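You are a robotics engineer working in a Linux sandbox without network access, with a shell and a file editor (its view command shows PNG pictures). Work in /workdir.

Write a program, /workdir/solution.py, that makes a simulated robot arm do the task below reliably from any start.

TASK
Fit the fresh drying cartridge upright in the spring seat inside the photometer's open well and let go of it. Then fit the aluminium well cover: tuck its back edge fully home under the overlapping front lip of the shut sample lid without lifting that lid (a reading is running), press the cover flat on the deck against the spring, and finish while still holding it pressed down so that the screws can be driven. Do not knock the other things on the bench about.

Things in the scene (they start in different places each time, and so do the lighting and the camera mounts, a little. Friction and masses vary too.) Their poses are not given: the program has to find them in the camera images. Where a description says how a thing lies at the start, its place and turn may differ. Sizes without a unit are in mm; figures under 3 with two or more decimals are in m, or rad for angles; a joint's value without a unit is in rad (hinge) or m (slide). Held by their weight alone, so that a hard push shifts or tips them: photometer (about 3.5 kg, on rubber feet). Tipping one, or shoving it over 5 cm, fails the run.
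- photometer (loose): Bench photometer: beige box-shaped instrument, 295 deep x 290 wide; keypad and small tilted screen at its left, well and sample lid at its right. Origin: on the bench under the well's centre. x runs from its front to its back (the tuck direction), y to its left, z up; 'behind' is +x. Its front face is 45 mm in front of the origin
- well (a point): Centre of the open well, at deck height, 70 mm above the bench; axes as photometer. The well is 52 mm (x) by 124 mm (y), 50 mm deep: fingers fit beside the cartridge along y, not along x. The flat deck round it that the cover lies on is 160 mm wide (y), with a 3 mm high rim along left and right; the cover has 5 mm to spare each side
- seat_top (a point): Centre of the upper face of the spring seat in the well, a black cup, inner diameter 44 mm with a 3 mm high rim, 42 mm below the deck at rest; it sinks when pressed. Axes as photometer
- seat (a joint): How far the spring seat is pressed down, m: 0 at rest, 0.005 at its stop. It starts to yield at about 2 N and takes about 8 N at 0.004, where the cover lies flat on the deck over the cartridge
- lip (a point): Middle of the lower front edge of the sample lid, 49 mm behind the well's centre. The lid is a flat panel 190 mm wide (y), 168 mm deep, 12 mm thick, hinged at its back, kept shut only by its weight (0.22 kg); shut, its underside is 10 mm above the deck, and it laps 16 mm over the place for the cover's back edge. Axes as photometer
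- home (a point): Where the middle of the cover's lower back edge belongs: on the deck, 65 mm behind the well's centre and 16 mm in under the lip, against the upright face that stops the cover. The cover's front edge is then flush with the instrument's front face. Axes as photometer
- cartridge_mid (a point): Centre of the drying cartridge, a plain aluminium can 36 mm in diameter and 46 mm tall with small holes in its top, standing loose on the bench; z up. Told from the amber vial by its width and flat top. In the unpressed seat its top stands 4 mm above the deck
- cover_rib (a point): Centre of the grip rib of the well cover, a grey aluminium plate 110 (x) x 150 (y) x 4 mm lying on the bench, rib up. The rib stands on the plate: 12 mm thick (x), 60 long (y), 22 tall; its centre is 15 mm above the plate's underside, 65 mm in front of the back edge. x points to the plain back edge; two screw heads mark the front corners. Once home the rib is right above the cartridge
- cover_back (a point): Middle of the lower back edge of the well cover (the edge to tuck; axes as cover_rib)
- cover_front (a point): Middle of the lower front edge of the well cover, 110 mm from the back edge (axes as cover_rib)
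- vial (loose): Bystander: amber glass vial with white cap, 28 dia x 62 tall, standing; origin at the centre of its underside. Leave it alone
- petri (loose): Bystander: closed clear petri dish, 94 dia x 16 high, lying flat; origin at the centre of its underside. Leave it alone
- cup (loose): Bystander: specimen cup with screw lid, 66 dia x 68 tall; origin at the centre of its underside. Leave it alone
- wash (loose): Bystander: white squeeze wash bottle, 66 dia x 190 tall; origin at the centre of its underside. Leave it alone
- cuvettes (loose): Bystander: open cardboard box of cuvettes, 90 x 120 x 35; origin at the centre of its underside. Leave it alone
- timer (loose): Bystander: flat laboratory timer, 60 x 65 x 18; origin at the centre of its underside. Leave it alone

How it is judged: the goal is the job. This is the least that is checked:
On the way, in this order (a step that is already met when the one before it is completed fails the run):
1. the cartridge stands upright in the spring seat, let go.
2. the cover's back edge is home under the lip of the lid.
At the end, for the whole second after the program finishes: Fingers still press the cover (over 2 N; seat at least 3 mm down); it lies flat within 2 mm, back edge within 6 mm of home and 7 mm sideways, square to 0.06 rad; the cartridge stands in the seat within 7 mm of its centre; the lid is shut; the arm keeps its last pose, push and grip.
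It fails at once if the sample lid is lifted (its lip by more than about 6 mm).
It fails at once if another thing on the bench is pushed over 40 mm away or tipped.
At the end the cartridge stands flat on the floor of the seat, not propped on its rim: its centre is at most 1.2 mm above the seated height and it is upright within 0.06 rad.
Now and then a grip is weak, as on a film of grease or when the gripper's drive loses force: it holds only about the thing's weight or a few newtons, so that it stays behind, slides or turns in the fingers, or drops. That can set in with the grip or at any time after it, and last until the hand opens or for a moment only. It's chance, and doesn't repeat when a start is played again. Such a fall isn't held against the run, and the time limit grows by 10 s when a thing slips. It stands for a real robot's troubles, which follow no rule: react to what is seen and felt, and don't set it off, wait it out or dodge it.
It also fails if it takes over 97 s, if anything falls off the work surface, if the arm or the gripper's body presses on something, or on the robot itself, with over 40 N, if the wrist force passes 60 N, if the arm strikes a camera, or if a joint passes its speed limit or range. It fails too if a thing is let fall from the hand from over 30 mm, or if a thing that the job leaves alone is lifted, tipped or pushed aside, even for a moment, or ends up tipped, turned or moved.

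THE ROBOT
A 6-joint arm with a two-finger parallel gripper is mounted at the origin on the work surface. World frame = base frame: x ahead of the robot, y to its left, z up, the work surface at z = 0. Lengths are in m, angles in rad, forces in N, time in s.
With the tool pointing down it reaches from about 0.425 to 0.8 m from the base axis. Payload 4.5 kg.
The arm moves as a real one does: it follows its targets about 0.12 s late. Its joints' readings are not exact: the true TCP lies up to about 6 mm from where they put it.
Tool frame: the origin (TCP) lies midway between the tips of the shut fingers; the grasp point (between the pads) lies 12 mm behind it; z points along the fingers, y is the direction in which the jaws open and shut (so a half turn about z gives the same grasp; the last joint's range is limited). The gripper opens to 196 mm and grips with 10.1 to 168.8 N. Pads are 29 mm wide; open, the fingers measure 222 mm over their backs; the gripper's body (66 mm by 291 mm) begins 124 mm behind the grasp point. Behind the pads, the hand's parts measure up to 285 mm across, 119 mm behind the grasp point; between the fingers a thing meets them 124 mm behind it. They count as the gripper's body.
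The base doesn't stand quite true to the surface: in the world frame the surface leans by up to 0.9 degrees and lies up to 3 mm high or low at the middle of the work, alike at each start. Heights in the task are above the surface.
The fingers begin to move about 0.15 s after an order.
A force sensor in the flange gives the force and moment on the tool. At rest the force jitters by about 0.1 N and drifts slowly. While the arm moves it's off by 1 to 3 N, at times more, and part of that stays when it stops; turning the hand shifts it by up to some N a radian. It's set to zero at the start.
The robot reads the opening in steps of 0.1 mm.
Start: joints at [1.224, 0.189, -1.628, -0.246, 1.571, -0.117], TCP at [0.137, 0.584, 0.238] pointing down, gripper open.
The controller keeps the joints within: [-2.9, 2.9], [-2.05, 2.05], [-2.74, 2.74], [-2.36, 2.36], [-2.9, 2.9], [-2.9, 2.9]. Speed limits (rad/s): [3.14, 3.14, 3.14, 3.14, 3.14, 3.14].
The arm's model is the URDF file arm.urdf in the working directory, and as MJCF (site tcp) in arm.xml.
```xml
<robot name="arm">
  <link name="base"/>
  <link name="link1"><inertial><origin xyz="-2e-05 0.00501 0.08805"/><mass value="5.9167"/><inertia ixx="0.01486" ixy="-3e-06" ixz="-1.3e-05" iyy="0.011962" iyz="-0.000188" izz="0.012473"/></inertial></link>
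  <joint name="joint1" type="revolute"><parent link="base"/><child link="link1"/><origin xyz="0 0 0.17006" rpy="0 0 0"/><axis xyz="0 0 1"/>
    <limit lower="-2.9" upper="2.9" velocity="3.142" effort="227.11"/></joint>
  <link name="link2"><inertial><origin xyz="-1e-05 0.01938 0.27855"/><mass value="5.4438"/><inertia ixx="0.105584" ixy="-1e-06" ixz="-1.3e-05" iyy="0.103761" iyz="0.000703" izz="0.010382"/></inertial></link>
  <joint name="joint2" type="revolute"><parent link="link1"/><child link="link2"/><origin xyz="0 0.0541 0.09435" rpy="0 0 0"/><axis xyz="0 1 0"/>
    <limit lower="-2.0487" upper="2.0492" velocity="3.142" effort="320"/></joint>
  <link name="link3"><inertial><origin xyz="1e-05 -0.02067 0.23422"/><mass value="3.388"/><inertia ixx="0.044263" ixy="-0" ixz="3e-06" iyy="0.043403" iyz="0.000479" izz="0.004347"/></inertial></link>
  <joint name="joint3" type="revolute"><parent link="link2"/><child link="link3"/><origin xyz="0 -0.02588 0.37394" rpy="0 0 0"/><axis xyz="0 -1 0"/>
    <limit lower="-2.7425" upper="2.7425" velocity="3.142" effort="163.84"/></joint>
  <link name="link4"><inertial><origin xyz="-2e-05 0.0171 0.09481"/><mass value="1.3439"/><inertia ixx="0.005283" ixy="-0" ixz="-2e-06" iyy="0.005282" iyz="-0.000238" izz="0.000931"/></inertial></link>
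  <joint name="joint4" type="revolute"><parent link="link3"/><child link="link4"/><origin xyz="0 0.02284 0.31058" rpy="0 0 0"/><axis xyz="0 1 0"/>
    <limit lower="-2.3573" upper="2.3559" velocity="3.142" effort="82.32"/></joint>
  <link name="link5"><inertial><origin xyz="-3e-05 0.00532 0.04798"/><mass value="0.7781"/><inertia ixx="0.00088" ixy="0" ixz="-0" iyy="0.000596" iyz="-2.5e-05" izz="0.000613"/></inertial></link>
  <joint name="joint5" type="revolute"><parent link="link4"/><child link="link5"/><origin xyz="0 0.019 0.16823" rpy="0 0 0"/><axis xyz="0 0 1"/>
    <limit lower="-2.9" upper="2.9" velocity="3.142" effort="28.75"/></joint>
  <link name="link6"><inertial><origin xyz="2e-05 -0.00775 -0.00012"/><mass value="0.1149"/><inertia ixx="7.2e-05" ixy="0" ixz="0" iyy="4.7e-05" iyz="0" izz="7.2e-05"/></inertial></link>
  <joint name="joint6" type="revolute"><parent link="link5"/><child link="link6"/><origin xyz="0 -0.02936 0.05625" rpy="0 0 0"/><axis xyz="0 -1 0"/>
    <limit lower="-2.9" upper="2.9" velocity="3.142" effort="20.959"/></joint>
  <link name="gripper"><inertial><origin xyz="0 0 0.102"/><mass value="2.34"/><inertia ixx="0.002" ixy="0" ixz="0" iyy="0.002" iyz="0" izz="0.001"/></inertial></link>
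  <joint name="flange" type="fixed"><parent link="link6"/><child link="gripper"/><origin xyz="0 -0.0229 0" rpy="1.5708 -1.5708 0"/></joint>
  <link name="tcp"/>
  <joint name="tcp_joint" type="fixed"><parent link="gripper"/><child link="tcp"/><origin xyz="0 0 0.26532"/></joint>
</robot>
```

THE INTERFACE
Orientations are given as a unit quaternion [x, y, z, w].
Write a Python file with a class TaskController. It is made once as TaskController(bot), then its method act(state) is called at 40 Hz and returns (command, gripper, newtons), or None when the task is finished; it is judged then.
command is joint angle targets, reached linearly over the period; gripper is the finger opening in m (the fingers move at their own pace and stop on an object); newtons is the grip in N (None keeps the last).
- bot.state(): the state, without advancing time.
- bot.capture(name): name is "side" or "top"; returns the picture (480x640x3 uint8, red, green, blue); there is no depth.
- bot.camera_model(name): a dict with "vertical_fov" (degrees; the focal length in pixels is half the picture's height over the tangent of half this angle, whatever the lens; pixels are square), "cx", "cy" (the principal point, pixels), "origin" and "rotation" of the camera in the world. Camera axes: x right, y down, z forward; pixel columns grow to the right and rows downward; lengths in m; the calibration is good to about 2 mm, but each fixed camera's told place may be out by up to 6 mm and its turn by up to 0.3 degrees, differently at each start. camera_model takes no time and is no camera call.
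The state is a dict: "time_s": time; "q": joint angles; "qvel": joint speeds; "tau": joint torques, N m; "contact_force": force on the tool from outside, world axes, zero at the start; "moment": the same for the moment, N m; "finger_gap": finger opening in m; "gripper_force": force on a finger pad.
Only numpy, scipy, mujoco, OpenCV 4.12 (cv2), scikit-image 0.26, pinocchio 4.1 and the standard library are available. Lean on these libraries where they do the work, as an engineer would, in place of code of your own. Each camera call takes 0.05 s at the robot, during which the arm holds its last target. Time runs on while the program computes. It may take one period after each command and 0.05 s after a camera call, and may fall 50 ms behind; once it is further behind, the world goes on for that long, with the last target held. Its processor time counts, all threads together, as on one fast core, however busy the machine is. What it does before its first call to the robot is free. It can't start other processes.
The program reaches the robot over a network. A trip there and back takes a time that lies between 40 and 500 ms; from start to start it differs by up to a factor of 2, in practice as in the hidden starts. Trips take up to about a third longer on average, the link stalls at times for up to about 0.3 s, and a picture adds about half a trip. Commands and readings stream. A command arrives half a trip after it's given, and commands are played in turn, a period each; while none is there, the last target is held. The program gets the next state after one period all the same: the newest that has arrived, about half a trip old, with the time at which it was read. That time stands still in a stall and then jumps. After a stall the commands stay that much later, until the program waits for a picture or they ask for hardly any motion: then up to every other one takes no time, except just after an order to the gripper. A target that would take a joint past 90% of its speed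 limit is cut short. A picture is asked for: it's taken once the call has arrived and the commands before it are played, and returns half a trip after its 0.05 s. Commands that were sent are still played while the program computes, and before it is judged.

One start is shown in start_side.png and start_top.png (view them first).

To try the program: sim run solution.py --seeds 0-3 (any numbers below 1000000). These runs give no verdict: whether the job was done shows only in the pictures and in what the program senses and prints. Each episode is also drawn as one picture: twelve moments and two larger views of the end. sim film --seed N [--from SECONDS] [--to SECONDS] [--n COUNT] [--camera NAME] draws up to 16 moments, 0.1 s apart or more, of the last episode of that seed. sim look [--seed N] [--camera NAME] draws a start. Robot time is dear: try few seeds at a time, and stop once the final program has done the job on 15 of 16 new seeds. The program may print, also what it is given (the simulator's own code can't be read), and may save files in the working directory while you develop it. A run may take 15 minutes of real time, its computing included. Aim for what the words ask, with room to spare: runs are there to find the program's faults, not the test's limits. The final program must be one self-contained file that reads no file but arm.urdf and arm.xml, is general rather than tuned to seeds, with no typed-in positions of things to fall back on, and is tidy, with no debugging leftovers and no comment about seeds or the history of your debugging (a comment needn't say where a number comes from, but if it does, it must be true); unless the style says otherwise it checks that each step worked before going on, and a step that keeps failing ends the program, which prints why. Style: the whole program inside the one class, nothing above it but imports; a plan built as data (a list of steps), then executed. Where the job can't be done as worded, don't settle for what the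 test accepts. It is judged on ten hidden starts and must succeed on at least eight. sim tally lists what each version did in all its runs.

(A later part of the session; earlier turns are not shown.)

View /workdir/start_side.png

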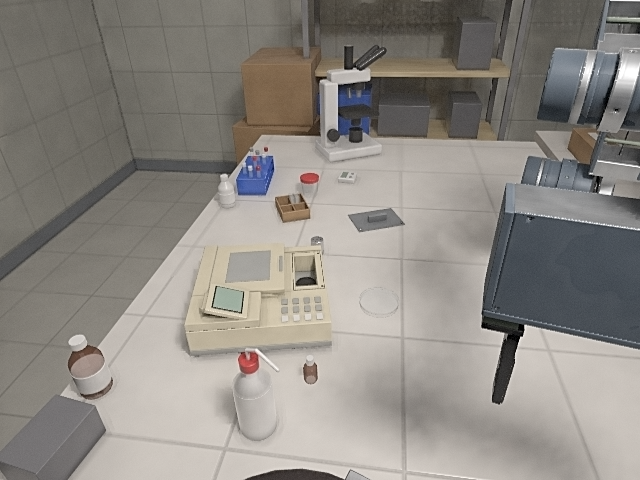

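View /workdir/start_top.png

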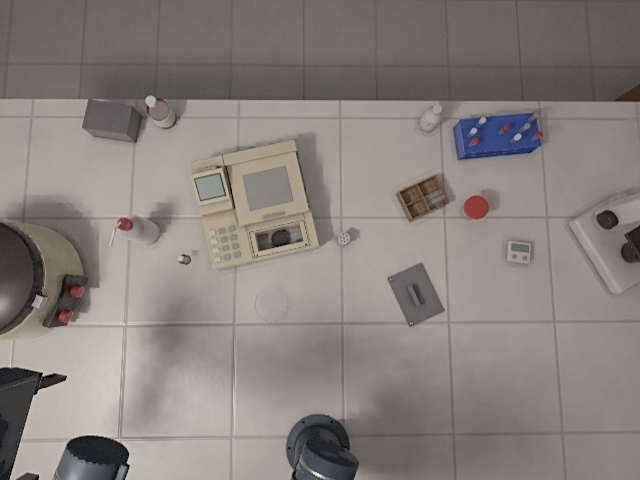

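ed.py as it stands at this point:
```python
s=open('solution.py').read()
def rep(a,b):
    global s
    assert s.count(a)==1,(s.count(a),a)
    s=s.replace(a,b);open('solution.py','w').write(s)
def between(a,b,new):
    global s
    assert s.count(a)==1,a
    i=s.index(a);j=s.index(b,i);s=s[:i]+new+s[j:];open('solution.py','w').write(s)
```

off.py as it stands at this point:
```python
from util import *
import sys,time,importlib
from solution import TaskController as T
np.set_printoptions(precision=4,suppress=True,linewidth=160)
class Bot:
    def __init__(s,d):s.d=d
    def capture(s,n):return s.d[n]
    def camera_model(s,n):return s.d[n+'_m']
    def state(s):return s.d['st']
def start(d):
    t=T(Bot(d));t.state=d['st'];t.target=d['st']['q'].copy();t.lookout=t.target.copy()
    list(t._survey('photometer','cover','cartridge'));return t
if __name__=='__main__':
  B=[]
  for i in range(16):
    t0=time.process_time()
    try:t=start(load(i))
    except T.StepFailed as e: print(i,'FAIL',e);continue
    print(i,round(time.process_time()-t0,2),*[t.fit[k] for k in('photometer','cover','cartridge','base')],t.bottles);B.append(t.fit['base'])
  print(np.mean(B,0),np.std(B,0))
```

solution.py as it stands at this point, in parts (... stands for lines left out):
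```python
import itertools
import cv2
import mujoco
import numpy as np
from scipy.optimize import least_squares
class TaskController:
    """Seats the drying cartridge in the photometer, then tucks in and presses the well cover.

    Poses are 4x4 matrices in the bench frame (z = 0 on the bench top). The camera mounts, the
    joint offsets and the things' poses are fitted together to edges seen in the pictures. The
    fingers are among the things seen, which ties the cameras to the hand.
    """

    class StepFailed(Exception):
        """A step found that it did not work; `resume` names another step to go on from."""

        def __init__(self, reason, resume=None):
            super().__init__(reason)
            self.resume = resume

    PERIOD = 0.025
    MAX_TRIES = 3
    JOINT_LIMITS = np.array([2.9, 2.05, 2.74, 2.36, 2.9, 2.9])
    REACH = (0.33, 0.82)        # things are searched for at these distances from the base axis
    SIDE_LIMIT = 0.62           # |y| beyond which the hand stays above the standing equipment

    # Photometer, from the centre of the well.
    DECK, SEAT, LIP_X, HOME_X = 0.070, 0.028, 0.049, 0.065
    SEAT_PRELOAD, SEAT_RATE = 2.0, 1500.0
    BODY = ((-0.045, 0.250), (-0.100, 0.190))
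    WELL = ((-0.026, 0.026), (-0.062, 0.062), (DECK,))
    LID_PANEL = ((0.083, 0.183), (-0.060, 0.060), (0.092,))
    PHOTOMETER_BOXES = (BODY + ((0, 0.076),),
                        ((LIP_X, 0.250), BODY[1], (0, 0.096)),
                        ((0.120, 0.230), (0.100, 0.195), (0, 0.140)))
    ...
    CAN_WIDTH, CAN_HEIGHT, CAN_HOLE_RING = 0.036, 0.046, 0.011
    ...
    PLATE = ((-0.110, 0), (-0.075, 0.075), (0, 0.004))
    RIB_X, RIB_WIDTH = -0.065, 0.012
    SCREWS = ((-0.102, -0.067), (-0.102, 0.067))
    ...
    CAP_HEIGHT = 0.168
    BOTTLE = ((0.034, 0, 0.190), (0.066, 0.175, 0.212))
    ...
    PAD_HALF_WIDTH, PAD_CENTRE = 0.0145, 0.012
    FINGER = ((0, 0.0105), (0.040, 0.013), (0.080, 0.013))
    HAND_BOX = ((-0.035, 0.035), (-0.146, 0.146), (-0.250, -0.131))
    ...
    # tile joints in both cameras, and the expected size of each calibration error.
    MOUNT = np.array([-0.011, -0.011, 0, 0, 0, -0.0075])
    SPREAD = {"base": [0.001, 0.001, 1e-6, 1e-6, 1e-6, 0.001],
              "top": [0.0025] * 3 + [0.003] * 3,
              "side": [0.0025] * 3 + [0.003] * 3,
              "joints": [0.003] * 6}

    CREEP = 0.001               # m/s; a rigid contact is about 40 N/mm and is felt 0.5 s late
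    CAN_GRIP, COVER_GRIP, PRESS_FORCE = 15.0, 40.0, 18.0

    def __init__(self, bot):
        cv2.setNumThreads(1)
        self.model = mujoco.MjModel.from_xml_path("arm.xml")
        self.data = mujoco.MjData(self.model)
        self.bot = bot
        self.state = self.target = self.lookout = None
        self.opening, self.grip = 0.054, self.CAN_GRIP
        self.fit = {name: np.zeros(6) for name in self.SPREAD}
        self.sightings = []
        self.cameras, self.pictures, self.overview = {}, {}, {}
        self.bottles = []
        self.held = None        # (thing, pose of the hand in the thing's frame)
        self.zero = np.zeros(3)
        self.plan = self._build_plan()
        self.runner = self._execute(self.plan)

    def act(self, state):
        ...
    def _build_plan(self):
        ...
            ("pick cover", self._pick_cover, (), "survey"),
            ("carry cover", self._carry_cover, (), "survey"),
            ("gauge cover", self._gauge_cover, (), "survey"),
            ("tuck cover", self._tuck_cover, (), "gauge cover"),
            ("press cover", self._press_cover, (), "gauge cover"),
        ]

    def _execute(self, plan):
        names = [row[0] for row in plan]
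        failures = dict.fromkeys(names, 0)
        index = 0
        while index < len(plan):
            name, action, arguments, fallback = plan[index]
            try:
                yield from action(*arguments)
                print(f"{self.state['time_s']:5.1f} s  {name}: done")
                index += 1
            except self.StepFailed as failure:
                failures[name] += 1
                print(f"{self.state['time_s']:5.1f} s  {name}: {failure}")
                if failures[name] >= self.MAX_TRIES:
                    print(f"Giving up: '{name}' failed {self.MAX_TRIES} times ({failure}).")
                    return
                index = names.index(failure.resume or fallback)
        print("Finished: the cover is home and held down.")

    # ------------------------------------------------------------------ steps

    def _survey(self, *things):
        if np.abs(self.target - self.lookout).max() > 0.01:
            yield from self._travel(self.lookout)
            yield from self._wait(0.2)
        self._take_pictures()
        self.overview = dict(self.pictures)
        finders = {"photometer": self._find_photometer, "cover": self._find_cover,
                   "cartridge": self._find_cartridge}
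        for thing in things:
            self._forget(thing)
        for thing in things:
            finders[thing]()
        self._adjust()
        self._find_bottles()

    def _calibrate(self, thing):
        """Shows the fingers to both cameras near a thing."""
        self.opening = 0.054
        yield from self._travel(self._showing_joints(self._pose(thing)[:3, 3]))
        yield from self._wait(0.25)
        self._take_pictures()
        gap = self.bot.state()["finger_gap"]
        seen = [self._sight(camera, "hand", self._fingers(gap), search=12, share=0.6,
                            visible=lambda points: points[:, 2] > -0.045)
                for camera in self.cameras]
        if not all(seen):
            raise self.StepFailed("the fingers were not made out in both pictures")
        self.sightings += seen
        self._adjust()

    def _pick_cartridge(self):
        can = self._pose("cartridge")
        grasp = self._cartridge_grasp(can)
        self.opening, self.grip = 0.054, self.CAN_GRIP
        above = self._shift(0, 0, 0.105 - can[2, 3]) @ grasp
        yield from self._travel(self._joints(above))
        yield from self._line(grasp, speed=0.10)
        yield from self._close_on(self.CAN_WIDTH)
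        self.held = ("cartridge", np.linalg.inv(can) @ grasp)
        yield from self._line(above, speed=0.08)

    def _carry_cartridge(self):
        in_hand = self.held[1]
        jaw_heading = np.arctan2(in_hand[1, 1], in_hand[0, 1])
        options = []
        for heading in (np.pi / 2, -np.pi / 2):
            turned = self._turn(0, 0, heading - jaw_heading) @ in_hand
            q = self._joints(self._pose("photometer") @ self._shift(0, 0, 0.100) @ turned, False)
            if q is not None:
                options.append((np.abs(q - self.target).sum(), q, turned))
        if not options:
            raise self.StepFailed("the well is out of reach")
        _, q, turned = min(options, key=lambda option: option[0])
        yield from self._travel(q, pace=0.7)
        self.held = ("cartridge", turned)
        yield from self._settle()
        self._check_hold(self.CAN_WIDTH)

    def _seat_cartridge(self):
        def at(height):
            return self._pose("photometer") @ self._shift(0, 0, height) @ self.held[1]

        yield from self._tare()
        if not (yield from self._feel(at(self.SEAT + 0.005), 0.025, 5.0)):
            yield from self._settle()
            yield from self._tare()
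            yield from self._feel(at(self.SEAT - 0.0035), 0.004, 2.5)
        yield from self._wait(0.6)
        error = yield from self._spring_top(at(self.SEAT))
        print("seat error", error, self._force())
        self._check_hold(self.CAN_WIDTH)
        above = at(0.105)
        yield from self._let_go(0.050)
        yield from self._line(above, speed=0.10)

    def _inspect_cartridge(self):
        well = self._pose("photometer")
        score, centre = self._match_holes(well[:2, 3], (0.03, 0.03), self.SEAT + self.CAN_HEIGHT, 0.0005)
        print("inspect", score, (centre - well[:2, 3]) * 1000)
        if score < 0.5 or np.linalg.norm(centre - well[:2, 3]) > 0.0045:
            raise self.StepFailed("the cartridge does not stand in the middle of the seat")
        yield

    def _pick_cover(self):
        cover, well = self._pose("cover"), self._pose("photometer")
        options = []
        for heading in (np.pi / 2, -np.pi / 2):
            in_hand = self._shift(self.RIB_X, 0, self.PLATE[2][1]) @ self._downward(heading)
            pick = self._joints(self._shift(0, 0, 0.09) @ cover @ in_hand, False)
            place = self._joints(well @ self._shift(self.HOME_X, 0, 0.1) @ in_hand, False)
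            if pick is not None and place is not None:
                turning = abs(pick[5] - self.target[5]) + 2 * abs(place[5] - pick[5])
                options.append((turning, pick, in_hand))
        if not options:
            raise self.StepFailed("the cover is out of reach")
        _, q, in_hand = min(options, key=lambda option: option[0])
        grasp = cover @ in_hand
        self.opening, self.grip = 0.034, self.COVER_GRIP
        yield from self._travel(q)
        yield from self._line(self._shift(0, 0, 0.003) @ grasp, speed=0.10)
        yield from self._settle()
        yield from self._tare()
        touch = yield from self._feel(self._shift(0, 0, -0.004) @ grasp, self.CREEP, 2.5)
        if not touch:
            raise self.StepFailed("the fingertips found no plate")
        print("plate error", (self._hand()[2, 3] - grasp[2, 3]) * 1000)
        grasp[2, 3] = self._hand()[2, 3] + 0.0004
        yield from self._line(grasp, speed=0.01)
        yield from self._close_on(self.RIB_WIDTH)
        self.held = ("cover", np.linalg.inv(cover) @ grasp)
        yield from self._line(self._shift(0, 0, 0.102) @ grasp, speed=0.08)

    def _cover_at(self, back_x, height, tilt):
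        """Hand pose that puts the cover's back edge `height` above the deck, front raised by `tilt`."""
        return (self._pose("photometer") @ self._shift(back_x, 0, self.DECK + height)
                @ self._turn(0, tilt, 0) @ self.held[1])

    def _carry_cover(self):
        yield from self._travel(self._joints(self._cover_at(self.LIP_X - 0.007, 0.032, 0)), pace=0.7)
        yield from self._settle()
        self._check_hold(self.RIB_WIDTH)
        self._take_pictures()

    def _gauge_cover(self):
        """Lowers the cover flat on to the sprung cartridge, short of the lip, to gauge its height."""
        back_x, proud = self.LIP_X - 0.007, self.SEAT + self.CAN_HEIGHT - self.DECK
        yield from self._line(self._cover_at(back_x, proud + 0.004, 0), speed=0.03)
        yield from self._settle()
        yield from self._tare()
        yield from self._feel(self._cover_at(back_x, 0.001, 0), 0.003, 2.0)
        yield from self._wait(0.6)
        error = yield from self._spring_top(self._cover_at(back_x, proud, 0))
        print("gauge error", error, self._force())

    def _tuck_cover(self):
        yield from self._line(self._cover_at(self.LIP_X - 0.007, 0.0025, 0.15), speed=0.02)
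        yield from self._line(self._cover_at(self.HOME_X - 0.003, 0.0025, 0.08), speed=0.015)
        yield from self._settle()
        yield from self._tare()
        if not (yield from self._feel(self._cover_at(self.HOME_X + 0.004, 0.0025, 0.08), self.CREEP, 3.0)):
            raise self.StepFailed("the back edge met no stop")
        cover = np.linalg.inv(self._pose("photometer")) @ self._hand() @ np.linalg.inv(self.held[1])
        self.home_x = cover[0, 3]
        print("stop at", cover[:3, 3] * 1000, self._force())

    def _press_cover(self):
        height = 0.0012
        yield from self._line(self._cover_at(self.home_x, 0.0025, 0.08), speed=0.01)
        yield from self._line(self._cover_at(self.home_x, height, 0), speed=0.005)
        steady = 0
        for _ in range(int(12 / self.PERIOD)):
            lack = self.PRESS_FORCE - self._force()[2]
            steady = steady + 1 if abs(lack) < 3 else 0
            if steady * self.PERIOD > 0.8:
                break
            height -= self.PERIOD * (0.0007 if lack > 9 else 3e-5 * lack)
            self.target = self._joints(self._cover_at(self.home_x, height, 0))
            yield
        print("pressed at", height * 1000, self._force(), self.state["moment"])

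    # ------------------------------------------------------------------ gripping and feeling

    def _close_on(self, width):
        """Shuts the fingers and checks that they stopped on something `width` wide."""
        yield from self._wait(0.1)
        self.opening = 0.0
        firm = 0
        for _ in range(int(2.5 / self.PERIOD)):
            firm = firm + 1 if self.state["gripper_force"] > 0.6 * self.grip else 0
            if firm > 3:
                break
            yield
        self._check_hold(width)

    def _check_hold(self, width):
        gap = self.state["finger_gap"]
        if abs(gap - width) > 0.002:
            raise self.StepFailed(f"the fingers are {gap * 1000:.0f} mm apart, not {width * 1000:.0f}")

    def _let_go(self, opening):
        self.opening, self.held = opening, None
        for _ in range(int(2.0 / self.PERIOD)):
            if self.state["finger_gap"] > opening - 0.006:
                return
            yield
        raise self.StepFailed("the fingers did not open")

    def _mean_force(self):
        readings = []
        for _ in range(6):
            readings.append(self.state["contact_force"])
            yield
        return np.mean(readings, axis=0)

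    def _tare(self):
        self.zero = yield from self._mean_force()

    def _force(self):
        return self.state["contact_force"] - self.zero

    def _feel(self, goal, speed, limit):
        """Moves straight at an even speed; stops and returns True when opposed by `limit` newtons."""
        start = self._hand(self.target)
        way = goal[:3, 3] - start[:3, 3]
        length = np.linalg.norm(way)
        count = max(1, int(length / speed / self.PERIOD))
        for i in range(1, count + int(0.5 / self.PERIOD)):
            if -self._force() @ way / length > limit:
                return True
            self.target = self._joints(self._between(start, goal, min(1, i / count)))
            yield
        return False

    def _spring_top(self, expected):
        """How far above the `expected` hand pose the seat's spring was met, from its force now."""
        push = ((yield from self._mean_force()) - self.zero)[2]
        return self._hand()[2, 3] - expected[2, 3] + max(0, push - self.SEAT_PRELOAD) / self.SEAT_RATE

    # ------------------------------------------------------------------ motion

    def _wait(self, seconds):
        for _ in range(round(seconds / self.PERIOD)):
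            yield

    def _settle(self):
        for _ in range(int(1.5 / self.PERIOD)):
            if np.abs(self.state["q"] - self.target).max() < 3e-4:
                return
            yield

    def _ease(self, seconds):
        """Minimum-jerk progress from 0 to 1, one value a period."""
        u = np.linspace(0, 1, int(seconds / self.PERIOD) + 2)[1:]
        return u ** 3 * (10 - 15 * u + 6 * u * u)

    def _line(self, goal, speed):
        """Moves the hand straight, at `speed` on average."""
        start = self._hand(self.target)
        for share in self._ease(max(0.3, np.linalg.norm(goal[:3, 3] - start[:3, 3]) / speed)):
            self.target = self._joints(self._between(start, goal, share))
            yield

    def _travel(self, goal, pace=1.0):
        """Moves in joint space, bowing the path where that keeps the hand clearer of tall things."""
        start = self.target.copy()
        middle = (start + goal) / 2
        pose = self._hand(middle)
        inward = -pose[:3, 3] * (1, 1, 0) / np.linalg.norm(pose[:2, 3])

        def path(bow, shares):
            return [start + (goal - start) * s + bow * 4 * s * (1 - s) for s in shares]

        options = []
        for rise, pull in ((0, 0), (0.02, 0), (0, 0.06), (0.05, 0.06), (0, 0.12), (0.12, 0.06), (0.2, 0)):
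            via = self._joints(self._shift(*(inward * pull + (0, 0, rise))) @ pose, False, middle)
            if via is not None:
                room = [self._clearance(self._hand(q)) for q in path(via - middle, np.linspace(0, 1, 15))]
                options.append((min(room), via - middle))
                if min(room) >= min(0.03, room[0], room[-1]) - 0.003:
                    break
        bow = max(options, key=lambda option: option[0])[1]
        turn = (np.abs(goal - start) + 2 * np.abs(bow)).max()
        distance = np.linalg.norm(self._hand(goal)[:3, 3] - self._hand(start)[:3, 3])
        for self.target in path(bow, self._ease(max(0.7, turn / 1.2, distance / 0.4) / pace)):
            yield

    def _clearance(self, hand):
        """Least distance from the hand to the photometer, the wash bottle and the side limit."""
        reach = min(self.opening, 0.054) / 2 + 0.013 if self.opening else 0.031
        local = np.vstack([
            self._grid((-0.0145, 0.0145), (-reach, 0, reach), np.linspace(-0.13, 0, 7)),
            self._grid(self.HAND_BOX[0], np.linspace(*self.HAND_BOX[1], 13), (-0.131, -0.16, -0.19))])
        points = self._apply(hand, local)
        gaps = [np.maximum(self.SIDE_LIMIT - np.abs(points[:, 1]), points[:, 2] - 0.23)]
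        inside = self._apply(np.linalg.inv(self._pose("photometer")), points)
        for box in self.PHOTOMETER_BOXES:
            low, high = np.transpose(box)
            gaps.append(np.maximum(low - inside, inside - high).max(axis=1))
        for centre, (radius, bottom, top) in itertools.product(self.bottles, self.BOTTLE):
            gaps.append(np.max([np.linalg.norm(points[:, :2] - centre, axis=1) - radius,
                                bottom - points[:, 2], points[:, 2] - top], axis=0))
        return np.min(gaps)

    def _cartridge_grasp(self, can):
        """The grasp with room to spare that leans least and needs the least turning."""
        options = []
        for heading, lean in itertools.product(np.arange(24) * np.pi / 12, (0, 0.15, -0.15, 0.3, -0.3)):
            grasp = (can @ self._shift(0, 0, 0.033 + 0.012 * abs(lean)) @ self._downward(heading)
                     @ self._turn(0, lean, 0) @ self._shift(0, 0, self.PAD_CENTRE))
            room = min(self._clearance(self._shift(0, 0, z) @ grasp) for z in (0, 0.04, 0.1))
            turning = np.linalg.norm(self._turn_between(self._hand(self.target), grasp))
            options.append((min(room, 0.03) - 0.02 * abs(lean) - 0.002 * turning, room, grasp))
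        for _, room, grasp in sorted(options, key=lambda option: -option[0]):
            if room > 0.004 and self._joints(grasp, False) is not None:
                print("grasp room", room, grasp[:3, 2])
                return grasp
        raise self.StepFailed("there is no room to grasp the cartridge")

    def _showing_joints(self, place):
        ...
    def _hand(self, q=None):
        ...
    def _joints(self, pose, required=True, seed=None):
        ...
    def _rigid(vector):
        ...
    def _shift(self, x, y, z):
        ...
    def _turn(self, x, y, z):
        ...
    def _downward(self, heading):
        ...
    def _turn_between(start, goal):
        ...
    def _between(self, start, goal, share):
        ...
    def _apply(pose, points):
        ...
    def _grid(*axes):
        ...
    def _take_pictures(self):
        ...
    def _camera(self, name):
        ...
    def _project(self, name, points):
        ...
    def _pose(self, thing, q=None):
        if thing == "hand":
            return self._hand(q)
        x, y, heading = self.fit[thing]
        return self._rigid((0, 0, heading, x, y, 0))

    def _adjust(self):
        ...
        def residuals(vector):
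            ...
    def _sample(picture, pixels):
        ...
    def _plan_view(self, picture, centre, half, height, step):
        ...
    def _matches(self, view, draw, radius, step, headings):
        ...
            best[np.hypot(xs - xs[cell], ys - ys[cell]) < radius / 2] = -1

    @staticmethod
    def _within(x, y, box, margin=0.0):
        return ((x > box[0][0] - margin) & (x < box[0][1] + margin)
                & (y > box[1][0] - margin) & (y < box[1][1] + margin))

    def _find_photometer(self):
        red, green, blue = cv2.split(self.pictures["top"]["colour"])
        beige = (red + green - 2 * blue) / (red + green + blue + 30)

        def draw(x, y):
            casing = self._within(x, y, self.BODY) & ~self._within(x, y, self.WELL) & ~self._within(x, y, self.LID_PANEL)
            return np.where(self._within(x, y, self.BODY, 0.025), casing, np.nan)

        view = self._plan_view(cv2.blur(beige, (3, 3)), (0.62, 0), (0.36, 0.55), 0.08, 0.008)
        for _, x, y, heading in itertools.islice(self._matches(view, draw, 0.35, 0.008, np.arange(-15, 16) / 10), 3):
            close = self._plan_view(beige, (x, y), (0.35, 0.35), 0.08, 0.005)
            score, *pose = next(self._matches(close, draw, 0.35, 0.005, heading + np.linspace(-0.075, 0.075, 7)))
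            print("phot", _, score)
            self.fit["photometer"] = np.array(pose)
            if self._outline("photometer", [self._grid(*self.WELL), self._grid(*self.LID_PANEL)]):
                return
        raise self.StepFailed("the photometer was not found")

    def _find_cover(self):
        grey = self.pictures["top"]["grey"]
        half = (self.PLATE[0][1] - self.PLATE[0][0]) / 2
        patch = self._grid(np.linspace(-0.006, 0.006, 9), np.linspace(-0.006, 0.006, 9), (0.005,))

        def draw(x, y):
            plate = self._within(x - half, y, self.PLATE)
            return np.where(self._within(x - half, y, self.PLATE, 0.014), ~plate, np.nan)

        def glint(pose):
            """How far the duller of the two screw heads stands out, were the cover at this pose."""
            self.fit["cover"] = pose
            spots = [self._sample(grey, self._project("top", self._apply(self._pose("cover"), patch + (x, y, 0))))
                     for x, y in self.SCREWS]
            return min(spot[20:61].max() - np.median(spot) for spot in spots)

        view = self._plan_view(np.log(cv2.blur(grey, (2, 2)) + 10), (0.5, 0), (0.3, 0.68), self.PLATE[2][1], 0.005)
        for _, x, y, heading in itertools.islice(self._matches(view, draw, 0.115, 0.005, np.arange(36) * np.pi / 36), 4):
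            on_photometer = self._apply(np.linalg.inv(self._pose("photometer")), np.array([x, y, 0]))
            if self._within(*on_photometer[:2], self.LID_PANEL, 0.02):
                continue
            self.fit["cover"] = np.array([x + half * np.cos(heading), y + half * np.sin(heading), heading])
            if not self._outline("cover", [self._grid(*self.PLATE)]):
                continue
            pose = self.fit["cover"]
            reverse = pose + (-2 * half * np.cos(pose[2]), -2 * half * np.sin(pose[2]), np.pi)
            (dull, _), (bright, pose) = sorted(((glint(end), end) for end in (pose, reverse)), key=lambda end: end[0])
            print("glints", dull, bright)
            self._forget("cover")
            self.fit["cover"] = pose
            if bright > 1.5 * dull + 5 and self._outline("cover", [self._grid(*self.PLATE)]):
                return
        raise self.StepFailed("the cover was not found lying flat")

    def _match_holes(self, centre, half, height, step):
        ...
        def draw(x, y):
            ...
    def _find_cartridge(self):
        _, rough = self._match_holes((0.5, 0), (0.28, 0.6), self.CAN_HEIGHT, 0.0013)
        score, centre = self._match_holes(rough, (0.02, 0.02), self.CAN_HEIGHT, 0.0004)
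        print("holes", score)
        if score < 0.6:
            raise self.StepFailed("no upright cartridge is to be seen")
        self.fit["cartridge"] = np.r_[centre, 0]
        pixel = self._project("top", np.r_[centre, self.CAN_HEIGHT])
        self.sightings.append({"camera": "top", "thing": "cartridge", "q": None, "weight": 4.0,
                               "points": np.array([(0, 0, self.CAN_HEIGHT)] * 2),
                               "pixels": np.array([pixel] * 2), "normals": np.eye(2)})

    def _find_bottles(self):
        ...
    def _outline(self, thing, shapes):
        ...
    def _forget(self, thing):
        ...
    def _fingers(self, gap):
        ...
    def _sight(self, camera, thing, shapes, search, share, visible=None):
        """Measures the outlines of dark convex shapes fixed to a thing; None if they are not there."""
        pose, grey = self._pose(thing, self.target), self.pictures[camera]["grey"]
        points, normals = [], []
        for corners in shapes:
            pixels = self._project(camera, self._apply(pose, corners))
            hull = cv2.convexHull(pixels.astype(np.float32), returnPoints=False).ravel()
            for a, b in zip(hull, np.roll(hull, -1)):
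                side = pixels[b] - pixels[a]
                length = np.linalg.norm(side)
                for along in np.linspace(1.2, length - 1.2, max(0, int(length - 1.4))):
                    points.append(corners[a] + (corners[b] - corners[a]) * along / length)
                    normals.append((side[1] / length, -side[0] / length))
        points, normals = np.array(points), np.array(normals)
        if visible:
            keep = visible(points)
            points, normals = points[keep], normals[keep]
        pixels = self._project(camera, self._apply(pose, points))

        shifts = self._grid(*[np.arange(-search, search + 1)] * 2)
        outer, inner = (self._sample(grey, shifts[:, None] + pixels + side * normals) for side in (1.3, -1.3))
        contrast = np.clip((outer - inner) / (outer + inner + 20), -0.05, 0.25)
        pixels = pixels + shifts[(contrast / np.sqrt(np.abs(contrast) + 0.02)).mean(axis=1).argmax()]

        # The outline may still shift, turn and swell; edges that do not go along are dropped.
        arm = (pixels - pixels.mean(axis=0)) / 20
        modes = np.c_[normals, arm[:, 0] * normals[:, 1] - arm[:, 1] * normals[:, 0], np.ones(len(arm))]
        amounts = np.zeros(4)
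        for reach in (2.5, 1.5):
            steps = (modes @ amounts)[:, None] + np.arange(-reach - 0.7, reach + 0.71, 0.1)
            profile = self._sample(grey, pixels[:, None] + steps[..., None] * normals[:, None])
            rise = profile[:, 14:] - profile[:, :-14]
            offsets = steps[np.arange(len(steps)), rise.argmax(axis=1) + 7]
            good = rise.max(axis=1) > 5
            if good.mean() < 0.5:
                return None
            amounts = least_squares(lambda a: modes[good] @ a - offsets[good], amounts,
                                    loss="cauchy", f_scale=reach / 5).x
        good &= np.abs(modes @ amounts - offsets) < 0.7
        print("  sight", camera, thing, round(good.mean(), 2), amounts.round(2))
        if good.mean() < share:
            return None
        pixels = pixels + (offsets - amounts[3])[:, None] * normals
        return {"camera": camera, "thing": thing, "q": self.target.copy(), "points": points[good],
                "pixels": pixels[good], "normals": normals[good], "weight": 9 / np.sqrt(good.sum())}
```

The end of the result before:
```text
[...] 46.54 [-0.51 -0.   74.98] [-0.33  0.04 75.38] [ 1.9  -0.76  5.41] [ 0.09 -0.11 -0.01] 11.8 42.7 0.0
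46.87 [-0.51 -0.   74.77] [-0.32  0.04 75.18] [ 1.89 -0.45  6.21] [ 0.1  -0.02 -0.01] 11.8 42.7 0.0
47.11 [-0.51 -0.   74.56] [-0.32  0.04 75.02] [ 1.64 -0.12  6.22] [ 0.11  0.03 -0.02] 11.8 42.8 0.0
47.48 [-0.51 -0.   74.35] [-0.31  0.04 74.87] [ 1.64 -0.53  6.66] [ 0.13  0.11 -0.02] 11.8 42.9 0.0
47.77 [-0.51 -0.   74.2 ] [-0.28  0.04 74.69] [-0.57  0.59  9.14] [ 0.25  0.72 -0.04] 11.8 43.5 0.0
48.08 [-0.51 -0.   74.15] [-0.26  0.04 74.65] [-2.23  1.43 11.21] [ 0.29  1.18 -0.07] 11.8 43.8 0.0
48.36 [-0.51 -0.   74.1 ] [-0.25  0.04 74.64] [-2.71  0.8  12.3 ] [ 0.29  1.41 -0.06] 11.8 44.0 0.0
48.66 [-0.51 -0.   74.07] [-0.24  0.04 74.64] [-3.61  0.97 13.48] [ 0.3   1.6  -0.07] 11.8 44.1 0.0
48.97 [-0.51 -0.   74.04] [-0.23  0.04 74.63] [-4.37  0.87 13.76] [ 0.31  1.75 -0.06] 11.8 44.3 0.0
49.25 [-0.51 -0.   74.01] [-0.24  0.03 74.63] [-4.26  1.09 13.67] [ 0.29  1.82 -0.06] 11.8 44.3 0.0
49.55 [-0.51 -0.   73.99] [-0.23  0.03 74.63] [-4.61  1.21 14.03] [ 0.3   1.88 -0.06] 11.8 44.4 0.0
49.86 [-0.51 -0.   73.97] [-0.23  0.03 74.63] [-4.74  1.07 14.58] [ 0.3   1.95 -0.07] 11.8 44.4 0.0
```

```bash
cd /workdir; python - <<'E'
from ed import *
between('    class StepFailed','    PERIOD =','''    class StepFailed(Exception):
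        """A step found that it did not work."""

''')
rep("SIDE_LIMIT = 0.62 ","SIDE_LIMIT = 0.63 ")
rep("points[:, 2] - 0.23)]","points[:, 2] - 0.22)]")
rep("SEAT_PRELOAD, SEAT_RATE = 2.0, 1500.0","SEAT_PRELOAD, SEAT_RATE, SEAT_TRAVEL = 2.0, 1500.0, 0.005")
rep('''    CREEP = 0.001               # m/s; a rigid contact is about 40 N/mm and is felt 0.5 s late
''','''    # A contact is felt about 0.5 s late, and a rigid one takes about 40 N/mm, so rigid things are
    # met at CREEP and only the spring seat at PROBE (m/s).
    CREEP, PROBE = 0.001, 0.0065
''')
rep('''        self.held = None        # (thing, pose of the hand in the thing's frame)
        self.zero = np.zeros(3)
''','''        self.level = {"photometer": 0.0, "cartridge": 0.0, "cover": 0.0}    # height of each underside
        self.disturbed = set()  # things touched since they were last seen
        self.in_hand = None     # pose of the hand in the frame of the thing it holds
        self.zero = np.zeros(3)
        self.deck, self.home_x = self.DECK, self.HOME_X     # refined by touch
''')
between('        return [\n            ("survey"','    def _execute','''        return [
            ("survey", self._survey, (), "survey"),
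            ("calibrate at well", self._calibrate, ("photometer",), "calibrate at well"),
            ("calibrate at cartridge", self._calibrate, ("cartridge",), "calibrate at cartridge"),
            ("locate cartridge", self._locate, ("cartridge", self._find_cartridge), "locate cartridge"),
            ("pick cartridge", self._pick_cartridge, (), "locate cartridge"),
            ("carry cartridge", self._carry_cartridge, (), "locate cartridge"),
            ("seat cartridge", self._seat_cartridge, (), "locate cartridge"),
            ("calibrate at cover", self._calibrate, ("cover",), "calibrate at cover"),
            ("inspect cartridge", self._inspect_cartridge, (), "locate cartridge"),
            ("locate cover", self._locate, ("cover", self._find_cover), "locate cover"),
            ("pick cover", self._pick_cover, (), "locate cover"),
            ("carry cover", self._carry_cover, (), "locate cover"),
            ("gauge cover", self._gauge_cover, (), "locate cover"),
            ("tuck cover", self._tuck_cover, (), "gauge cover"),
            ("press cover", self._press_cover, (), "gauge cover"),
        ]

''')
rep("names.index(failure.resume or fallback)","names.index(fallback)")
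between('    def _survey','    def _calibrate','''    def _survey(self):
        yield
        self._take_pictures()
        self.overview, self.sightings = dict(self.pictures), []
        self._find_photometer()
        self._find_cover()
        self._find_cartridge()
        self._find_bottles()

    def _locate(self, thing, find):
        """Looks for a thing afresh, with the arm out of the way, if it may have moved."""
        if thing not in self.disturbed:
            return
        yield from self._rise()
        yield from self._travel(self.lookout)
        yield from self._wait(0.2)
        self._take_pictures()
        self._forget(thing)
        find()
        self.disturbed.remove(thing)

''')
between('    def _pick_cartridge','    # ------------------------------------------------------------------ motion','''    def _pick_cartridge(self):
        can = self._pose("cartridge")
        self.opening, self.grip = 0.054, self.CAN_GRIP
        grasp = self._cartridge_grasp(can)
        above = self._shift(0, 0, max(0.105 - can[2, 3], 0.04)) @ grasp
        yield from self._travel(self._joints(above))
        self.disturbed.add("cartridge")
        yield from self._line(grasp, speed=0.08)
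        yield from self._close_on(self.CAN_WIDTH)
        self.in_hand = np.linalg.inv(can) @ grasp
        yield from self._line(above, speed=0.07)
        yield from self._wait(0.2)
        self._check_hold()

    def _carry_cartridge(self):
        """Brings the cartridge over the well, with the jaws along the well's length."""
        jaw_heading = np.arctan2(self.in_hand[1, 1], self.in_hand[0, 1])
        options = []
        for heading in (np.pi / 2, -np.pi / 2):
            turned = self._turn(0, 0, heading - jaw_heading) @ self.in_hand
            q = self._joints(self._pose("photometer") @ self._shift(0, 0, 0.100) @ turned, False)
            if q is not None:
                options.append((np.abs(q - self.target).sum(), q, turned))
        if not options:
            raise self.StepFailed("the well is out of reach")
        _, q, self.in_hand = min(options, key=lambda option: option[0])
        yield from self._travel(q, pace=0.75)
        yield from self._settle()
        self._check_hold()

    def _seat_cartridge(self):
        def at(height):
            return self._pose("photometer") @ self._shift(0, 0, height) @ self.in_hand

        yield from self._line(at(self.DECK - 0.002), speed=0.04)
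        yield from self._tare()
        push = yield from self._feel(at(self.SEAT - 0.004), self.PROBE, 2.5)
        error = self._spring_top(push) - at(self.SEAT)[2, 3]
        print("seat error", error * 1000, push)
        above = at(0.105)
        yield from self._line(at(self.SEAT + error - 0.0005), speed=0.02)
        yield from self._let_go(0.052)
        yield from self._line(above, speed=0.08)
        if not push or error > 0.0022:
            raise self.StepFailed(f"the seat was met {error * 1000:.1f} mm from where it should be")

    def _inspect_cartridge(self):
        yield
        well = self._pose("photometer")[:2, 3]
        score, centre = self._match_holes(well, (0.03, 0.03), self.SEAT + self.CAN_HEIGHT, 0.0005)
        print("inspect", score, (centre - well) * 1000)
        if score < 0.45 or np.linalg.norm(centre - well) > 0.0045:
            raise self.StepFailed("the cartridge does not stand in the middle of the seat")

    def _pick_cover(self):
        """Grips the rib with the fingertips on the plate, so that they can press it later."""
        cover, well = self._pose("cover"), self._pose("photometer")
        lift = self._shift(0, 0, max(0.102 - cover[2, 3], 0.03))
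        options = []
        for heading in (np.pi / 2, -np.pi / 2):
            in_hand = self._shift(self.RIB_X, 0, self.PLATE[2][1]) @ self._downward(heading)
            pick = self._joints(lift @ cover @ in_hand, False)
            place = self._joints(well @ self._shift(self.HOME_X, 0, 0.1) @ in_hand, False)
            if pick is not None and place is not None:
                turning = abs(pick[5] - self.target[5]) + 2 * abs(place[5] - pick[5])
                options.append((turning, pick, in_hand))
        if not options:
            raise self.StepFailed("the cover is out of reach")
        _, q, in_hand = min(options, key=lambda option: option[0])
        grasp = cover @ in_hand
        self.opening, self.grip = 0.034, self.COVER_GRIP
        yield from self._travel(q)
        self.disturbed.add("cover")
        yield from self._line(self._shift(0, 0, 0.0035) @ grasp, speed=0.08)
        yield from self._tare()
        if not (yield from self._feel(self._shift(0, 0, -0.005) @ grasp, self.CREEP, 2.5)):
            raise self.StepFailed("the fingertips found no plate")
        print("plate error", (self._hand()[2, 3] - grasp[2, 3]) * 1000, self._force())
        yield from self._line(self._shift(0, 0, self._hand()[2, 3] - grasp[2, 3] + 0.0003) @ grasp, speed=0.01)
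        yield from self._close_on(self.RIB_WIDTH)
        self.in_hand = in_hand
        yield from self._line(lift @ grasp, speed=0.07)
        yield from self._wait(0.2)
        self._check_hold()

    def _carry_cover(self):
        yield from self._travel(self._joints(self._cover_at(self.LIP_X - 0.007, 0.032, 0)), pace=0.75)
        yield from self._settle()
        self._check_hold()

    def _gauge_cover(self):
        """Lowers the cover flat on to the sprung cartridge, short of the lip, to gauge the heights."""
        self._check_hold()
        back_x, proud = self.LIP_X - 0.007, self.SEAT + self.CAN_HEIGHT - self.DECK
        if self._back_edge()[0] > back_x + 0.002:
            yield from self._line(self._cover_at(self._back_edge()[0], 0.0025, 0.08), speed=0.01)
            yield from self._line(self._cover_at(back_x, 0.0025, 0.15), speed=0.015)
        self.deck = self.DECK
        yield from self._line(self._cover_at(back_x, proud + 0.018, 0), speed=0.03)
        yield from self._tare()
        push = yield from self._feel(self._cover_at(back_x, 0.008 + proud, 0), self.PROBE, 2.5)
        push = push or (yield from self._feel(self._cover_at(back_x, 0, 0), self.PROBE * 0.6, 2.5))
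        error = self._spring_top(push) - self._cover_at(back_x, proud, 0)[2, 3]
        print("gauge error", error * 1000, push)
        if not push or error > 0.003:
            yield from self._let_go(0.034)
            raise self.StepFailed(f"the cartridge was met {error * 1000:.1f} mm from where it should be")
        self.deck += error

    def _tuck_cover(self):
        """Slides the back edge in under the lip, the front raised clear of the cartridge."""
        yield from self._line(self._cover_at(self.LIP_X - 0.007, 0.0025, 0.15), speed=0.015)
        yield from self._tare()
        push = yield from self._feel(self._cover_at(self.HOME_X - 0.003, 0.0025, 0.08), 0.010, 5.0)
        if not push:
            yield from self._tare()
            push = yield from self._feel(self._cover_at(self.HOME_X + 0.005, 0.0025, 0.08), 1.5 * self.CREEP, 3.0)
        self.home_x = self._back_edge()[0]
        print("stop at", self._back_edge() * 1000, self._force())
        if not push:
            raise self.StepFailed("the back edge met no stop")
        if self.home_x < self.HOME_X - 0.0035:
            raise self.StepFailed(f"the back edge stuck {(self.HOME_X - self.home_x) * 1000:.0f} mm short of home")

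    def _press_cover(self):
        """Lays the cover flat, then lowers it until the push is well over the spring's."""
        yield from self._line(self._cover_at(self.home_x - 0.0005, 0.0025, 0.08), speed=0.01)
        yield from self._wait(0.3)
        height, steady = 0.0012, 0
        yield from self._line(self._cover_at(self.home_x, height, 0), speed=0.005)
        while steady * self.PERIOD < 0.8:
            self._check_hold()
            lack = self.PRESS_FORCE - self._force()[2]
            steady = steady + 1 if abs(lack) < 3 else 0
            height -= self.PERIOD * (0.7 * self.CREEP if lack > 7 else 4e-5 * lack)
            if height < -0.004:
                raise self.StepFailed("the cover met no deck")
            self.target = self._joints(self._cover_at(self.home_x, height, 0))
            yield
        error = self._back_edge()[2] - self.deck
        print("pressed at", error * 1000, self._back_edge() * 1000, self._force(), self.state["moment"])
        if error > 0.0015:
            raise self.StepFailed(f"the cover stands {error * 1000:.1f} mm off the deck")

    def _cover_at(self, back_x, height, tilt):
        """Hand pose that puts the cover's back edge `height` above the deck, front raised by `tilt`."""
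        return (self._pose("photometer") @ self._shift(back_x, 0, self.deck + height)
                @ self._turn(0, tilt, 0) @ self.in_hand)

    def _back_edge(self):
        """Where the held cover's back edge is, in the photometer's frame."""
        return (np.linalg.inv(self._pose("photometer")) @ self._hand() @ np.linalg.inv(self.in_hand))[:3, 3]

    # ------------------------------------------------------------------ gripping and feeling

    def _close_on(self, width):
        """Shuts the fingers and checks that they stopped on something `width` wide."""
        yield from self._wait(0.1)
        opening, self.opening = self.opening, 0.0
        gaps = []
        for _ in range(int(2.5 / self.PERIOD)):
            gaps.append(self.state["finger_gap"])
            if len(gaps) > 8 and gaps[-8] < opening - 0.005 and np.ptp(gaps[-8:]) < 0.0003:
                break
            yield
        if abs(gaps[-1] - width) > 0.002:
            yield from self._let_go(opening)
            raise self.StepFailed(f"the fingers shut to {gaps[-1] * 1000:.0f} mm, not {width * 1000:.0f}")

    def _check_hold(self):
        if self.in_hand is not None and self.state["finger_gap"] < 0.008:
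            self.in_hand = None
            raise self.StepFailed("it slipped out of the fingers")

    def _let_go(self, opening):
        self.opening, self.in_hand = opening, None
        for _ in range(int(2.0 / self.PERIOD)):
            if self.state["finger_gap"] > opening - 0.006:
                return
            yield
        raise self.StepFailed("the fingers did not open")

    def _mean_force(self):
        readings = []
        for _ in range(6):
            readings.append(self.state["contact_force"])
            yield
        return np.mean(readings, axis=0)

    def _tare(self):
        yield from self._settle()
        self.zero = yield from self._mean_force()

    def _force(self):
        return self.state["contact_force"] - self.zero

    def _feel(self, goal, speed, limit):
        """Moves straight at an even speed until opposed by `limit` newtons.

        Returns the opposing force once the arm has stopped, or 0 if the way was free.
        """
        start = self._hand(self.target)
        way = goal[:3, 3] - start[:3, 3]
        length = np.linalg.norm(way)
        count = max(1, int(length / speed / self.PERIOD))
        for i in range(1, count + int(0.45 / self.PERIOD)):
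            self._check_hold()
            if -self._force() @ way / length > limit:
                yield from self._wait(0.5)
                push = -((yield from self._mean_force()) - self.zero) @ way / length
                if push > 0.8 * limit:
                    return push
            self.target = self._joints(self._between(start, goal, min(1, i / count)))
            yield
        return 0.0

    def _spring_top(self, push):
        """The hand's height at which the seat's spring was met, from the push against it now."""
        return self._hand()[2, 3] + np.clip((push - self.SEAT_PRELOAD) / self.SEAT_RATE, 0, self.SEAT_TRAVEL)

''')
rep('''    def _travel(self, goal''','''    def _rise(self):
        hand = self._hand(self.target)
        if hand[2, 3] < 0.12:
            yield from self._line(self._shift(0, 0, 0.125 - hand[2, 3]) @ hand, speed=0.1)

    def _travel(self, goal''')
rep('''        for box in self.PHOTOMETER_BOXES:
            low, high = np.transpose(box)
            gaps.append(np.maximum(low - inside, inside - high).max(axis=1))
''','''        in_well = np.min(np.transpose(self.WELL[:2])[1] - np.abs(inside[:, :2]), axis=1)
        for box in self.PHOTOMETER_BOXES:
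            low, high = np.transpose(box)
            gaps.append(np.maximum(np.maximum(low - inside, inside - high).max(axis=1), in_well))
''')
between('''        options = []
        for heading, lean in''','''        raise self.StepFailed("there is no room to grasp''','''        options, hand = [], self._hand(self.target)
        headings = self.fit["photometer"][2] + np.arange(24) * np.pi / 12
        for heading, lean in itertools.product(headings, np.linspace(-0.45, 0.45, 7)):
            grasp = (can @ self._shift(0, 0, 0.033 + 0.012 * abs(lean)) @ self._downward(heading)
                     @ self._turn(0, lean, 0) @ self._shift(0, 0, self.PAD_CENTRE))
            room = min(self._clearance(self._shift(0, 0, z) @ grasp) for z in (0, 0.04, 0.1))
            turning = np.linalg.norm(self._turn_between(hand, grasp))
            options.append((min(room, 0.025) - 0.015 * abs(lean) - 0.001 * turning, room, grasp))
        for _, room, grasp in sorted(options, key=lambda option: -option[0]):
            if room > 0 and self._joints(grasp, False) is not None:
                print("grasp room", room, grasp[:3, 2])
                return grasp
''')
rep("return self._rigid((0, 0, heading, x, y, 0))","return self._rigid((0, 0, heading, x, y, self.level[thing]))")
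rep('''            on_photometer = self._apply(np.linalg.inv(self._pose("photometer")), np.array([x, y, 0]))
            if self._within(*on_photometer[:2], self.LID_PANEL, 0.02):
                continue
''','''            (x, y), self.level["cover"] = self._support((x, y), self.PLATE[2][1], self.SEAT + self.CAN_HEIGHT)
            if self.level["cover"] is None:
                continue
''')
between('''        _, rough = self._match_holes((0.5''','''        self.sightings.append({"camera": "top"''','''        _, rough = self._match_holes((0.5, 0), (0.28, 0.6), self.CAN_HEIGHT, 0.0013)
        rough, level = self._support(rough, self.CAN_HEIGHT, self.SEAT)
        if level is None:
            raise self.StepFailed("the cartridge was not found on the bench or the deck")
        score, centre = self._match_holes(rough, (0.02, 0.02), level + self.CAN_HEIGHT, 0.0004)
        print("holes", score, level)
        if score < 0.5:
            raise self.StepFailed("no upright cartridge is to be seen")
        self.fit["cartridge"], self.level["cartridge"] = np.r_[centre, 0], level
        pixel = self._project("top", np.r_[centre, level + self.CAN_HEIGHT])
''')
rep('''    def _find_photometer''','''    def _support(self, place, height, in_well):
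        """For a thing whose top would be at `place` were it on the bench: its true place and the
        level that it rests on (`in_well` over the well, None on the lid, where it is left alone)."""
        eye = self._camera("top")[:3, 3]

        def on(level):
            point = eye + (np.r_[place, height] - eye) * (eye[2] - level - height) / (eye[2] - height)
            return point[:2], self._apply(np.linalg.inv(self._pose("photometer")), point)[:2]

        if self._within(*on(in_well)[1], self.WELL):
            return on(in_well)[0], in_well
        point, local = on(self.DECK)
        if self._within(*local, self.BODY):
            return point, self.DECK if local[0] < self.LIP_X else None
        return on(0)[0], 0.0

    def _find_photometer''')
rep('''            (x, y), self.level["cover"] = self._support((x, y), self.PLATE[2][1], self.SEAT + self.CAN_HEIGHT)
            if self.level["cover"] is None:
                continue
''','''            (x, y), level = self._support((x, y), self.PLATE[2][1], self.SEAT + self.CAN_HEIGHT)
            if level is None:
                continue
            self.level["cover"] = level
''')
rep('''            print("phot", _, score)\n''','')
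rep('''            print("glints", dull, bright)\n''','')
rep('''        print("  sight", camera, thing, round(good.mean(), 2), amounts.round(2))\n''','''        if thing == "hand": print("  sight", camera, thing, round(good.mean(), 2), amounts.round(2))\n''')
E
sed -i 's/held=s.held/held=s.in_hand/' mk.py; sed -i "s/t._survey('photometer','cover','cartridge')/t._survey()/" off.py
cat > mc.py <<'E'
from off import *
import io,contextlib
rng=np.random.default_rng(0)
with contextlib.redirect_stdout(io.StringIO()): t=start(load(8))
worst=[]
for k in range(150):
    b=np.array([rng.uniform(.54,.64),rng.uniform(.43,.53)]);t.bottles=[b]
    t.fit['photometer']=np.array([rng.uniform(.52,.66),rng.uniform(-.09,.18),rng.uniform(-.26,.26)])
    while 1:
        c=np.array([rng.uniform(.34,.58),rng.uniform(.27,.5)]);l=t._apply(np.linalg.inv(t._pose('photometer')),np.r_[c,0])
        if np.linalg.norm(c-b)>.09 and not t._within(l[0],l[1],t.BODY,.055) and np.hypot(*c)<.73:break
    t.fit['cartridge']=np.r_[c,0];t.target=t.lookout.copy();t.in_hand=None;rooms=[];sp=0;T0=time.process_time();n=0
    def run(g):
        global sp,n
        r=1;p=t.target.copy()
        for i,_ in enumerate(g):
            sp=max(sp,abs(t.target-p).max()*40);p=t.target.copy();n+=1
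            t.state=dict(q=p,finger_gap=.036 if t.opening==0 else t.opening,contact_force=np.zeros(3))
            if i%3==0:r=min(r,t._clearance(t._hand()))
        rooms.append(r)
    try:
      with contextlib.redirect_stdout(io.StringIO()):
        t.opening=.054
        for th in('photometer','cartridge'):run(t._travel(t._showing_joints(t._pose(th)[:3,3])))
        run(t._pick_cartridge());run(t._carry_cartridge())
    except T.StepFailed as e:print(k,e,b,c)
    if min(rooms)<.012 or sp>2.4:print(k,np.array(rooms),b,c,round(sp,2),n/40,round(time.process_time()-T0,2))
E
OMP_NUM_THREADS=1 python off.py | tail -3; OMP_NUM_THREADS=1 python mc.py
```

```text
holes 0.7164278 0.0
15 1.11 [ 0.6449  0.0447 -0.2233] [ 0.6401 -0.2219  0.4351] [0.4237 0.0335 0.    ] [-0.0001  0.      0.     -0.     -0.      0.    ] [array([0.6007, 0.5244])]
[-0.0001  0.0002  0.      0.     -0.     -0.0001] [0.0001 0.0002 0.     0.     0.     0.0002]
```

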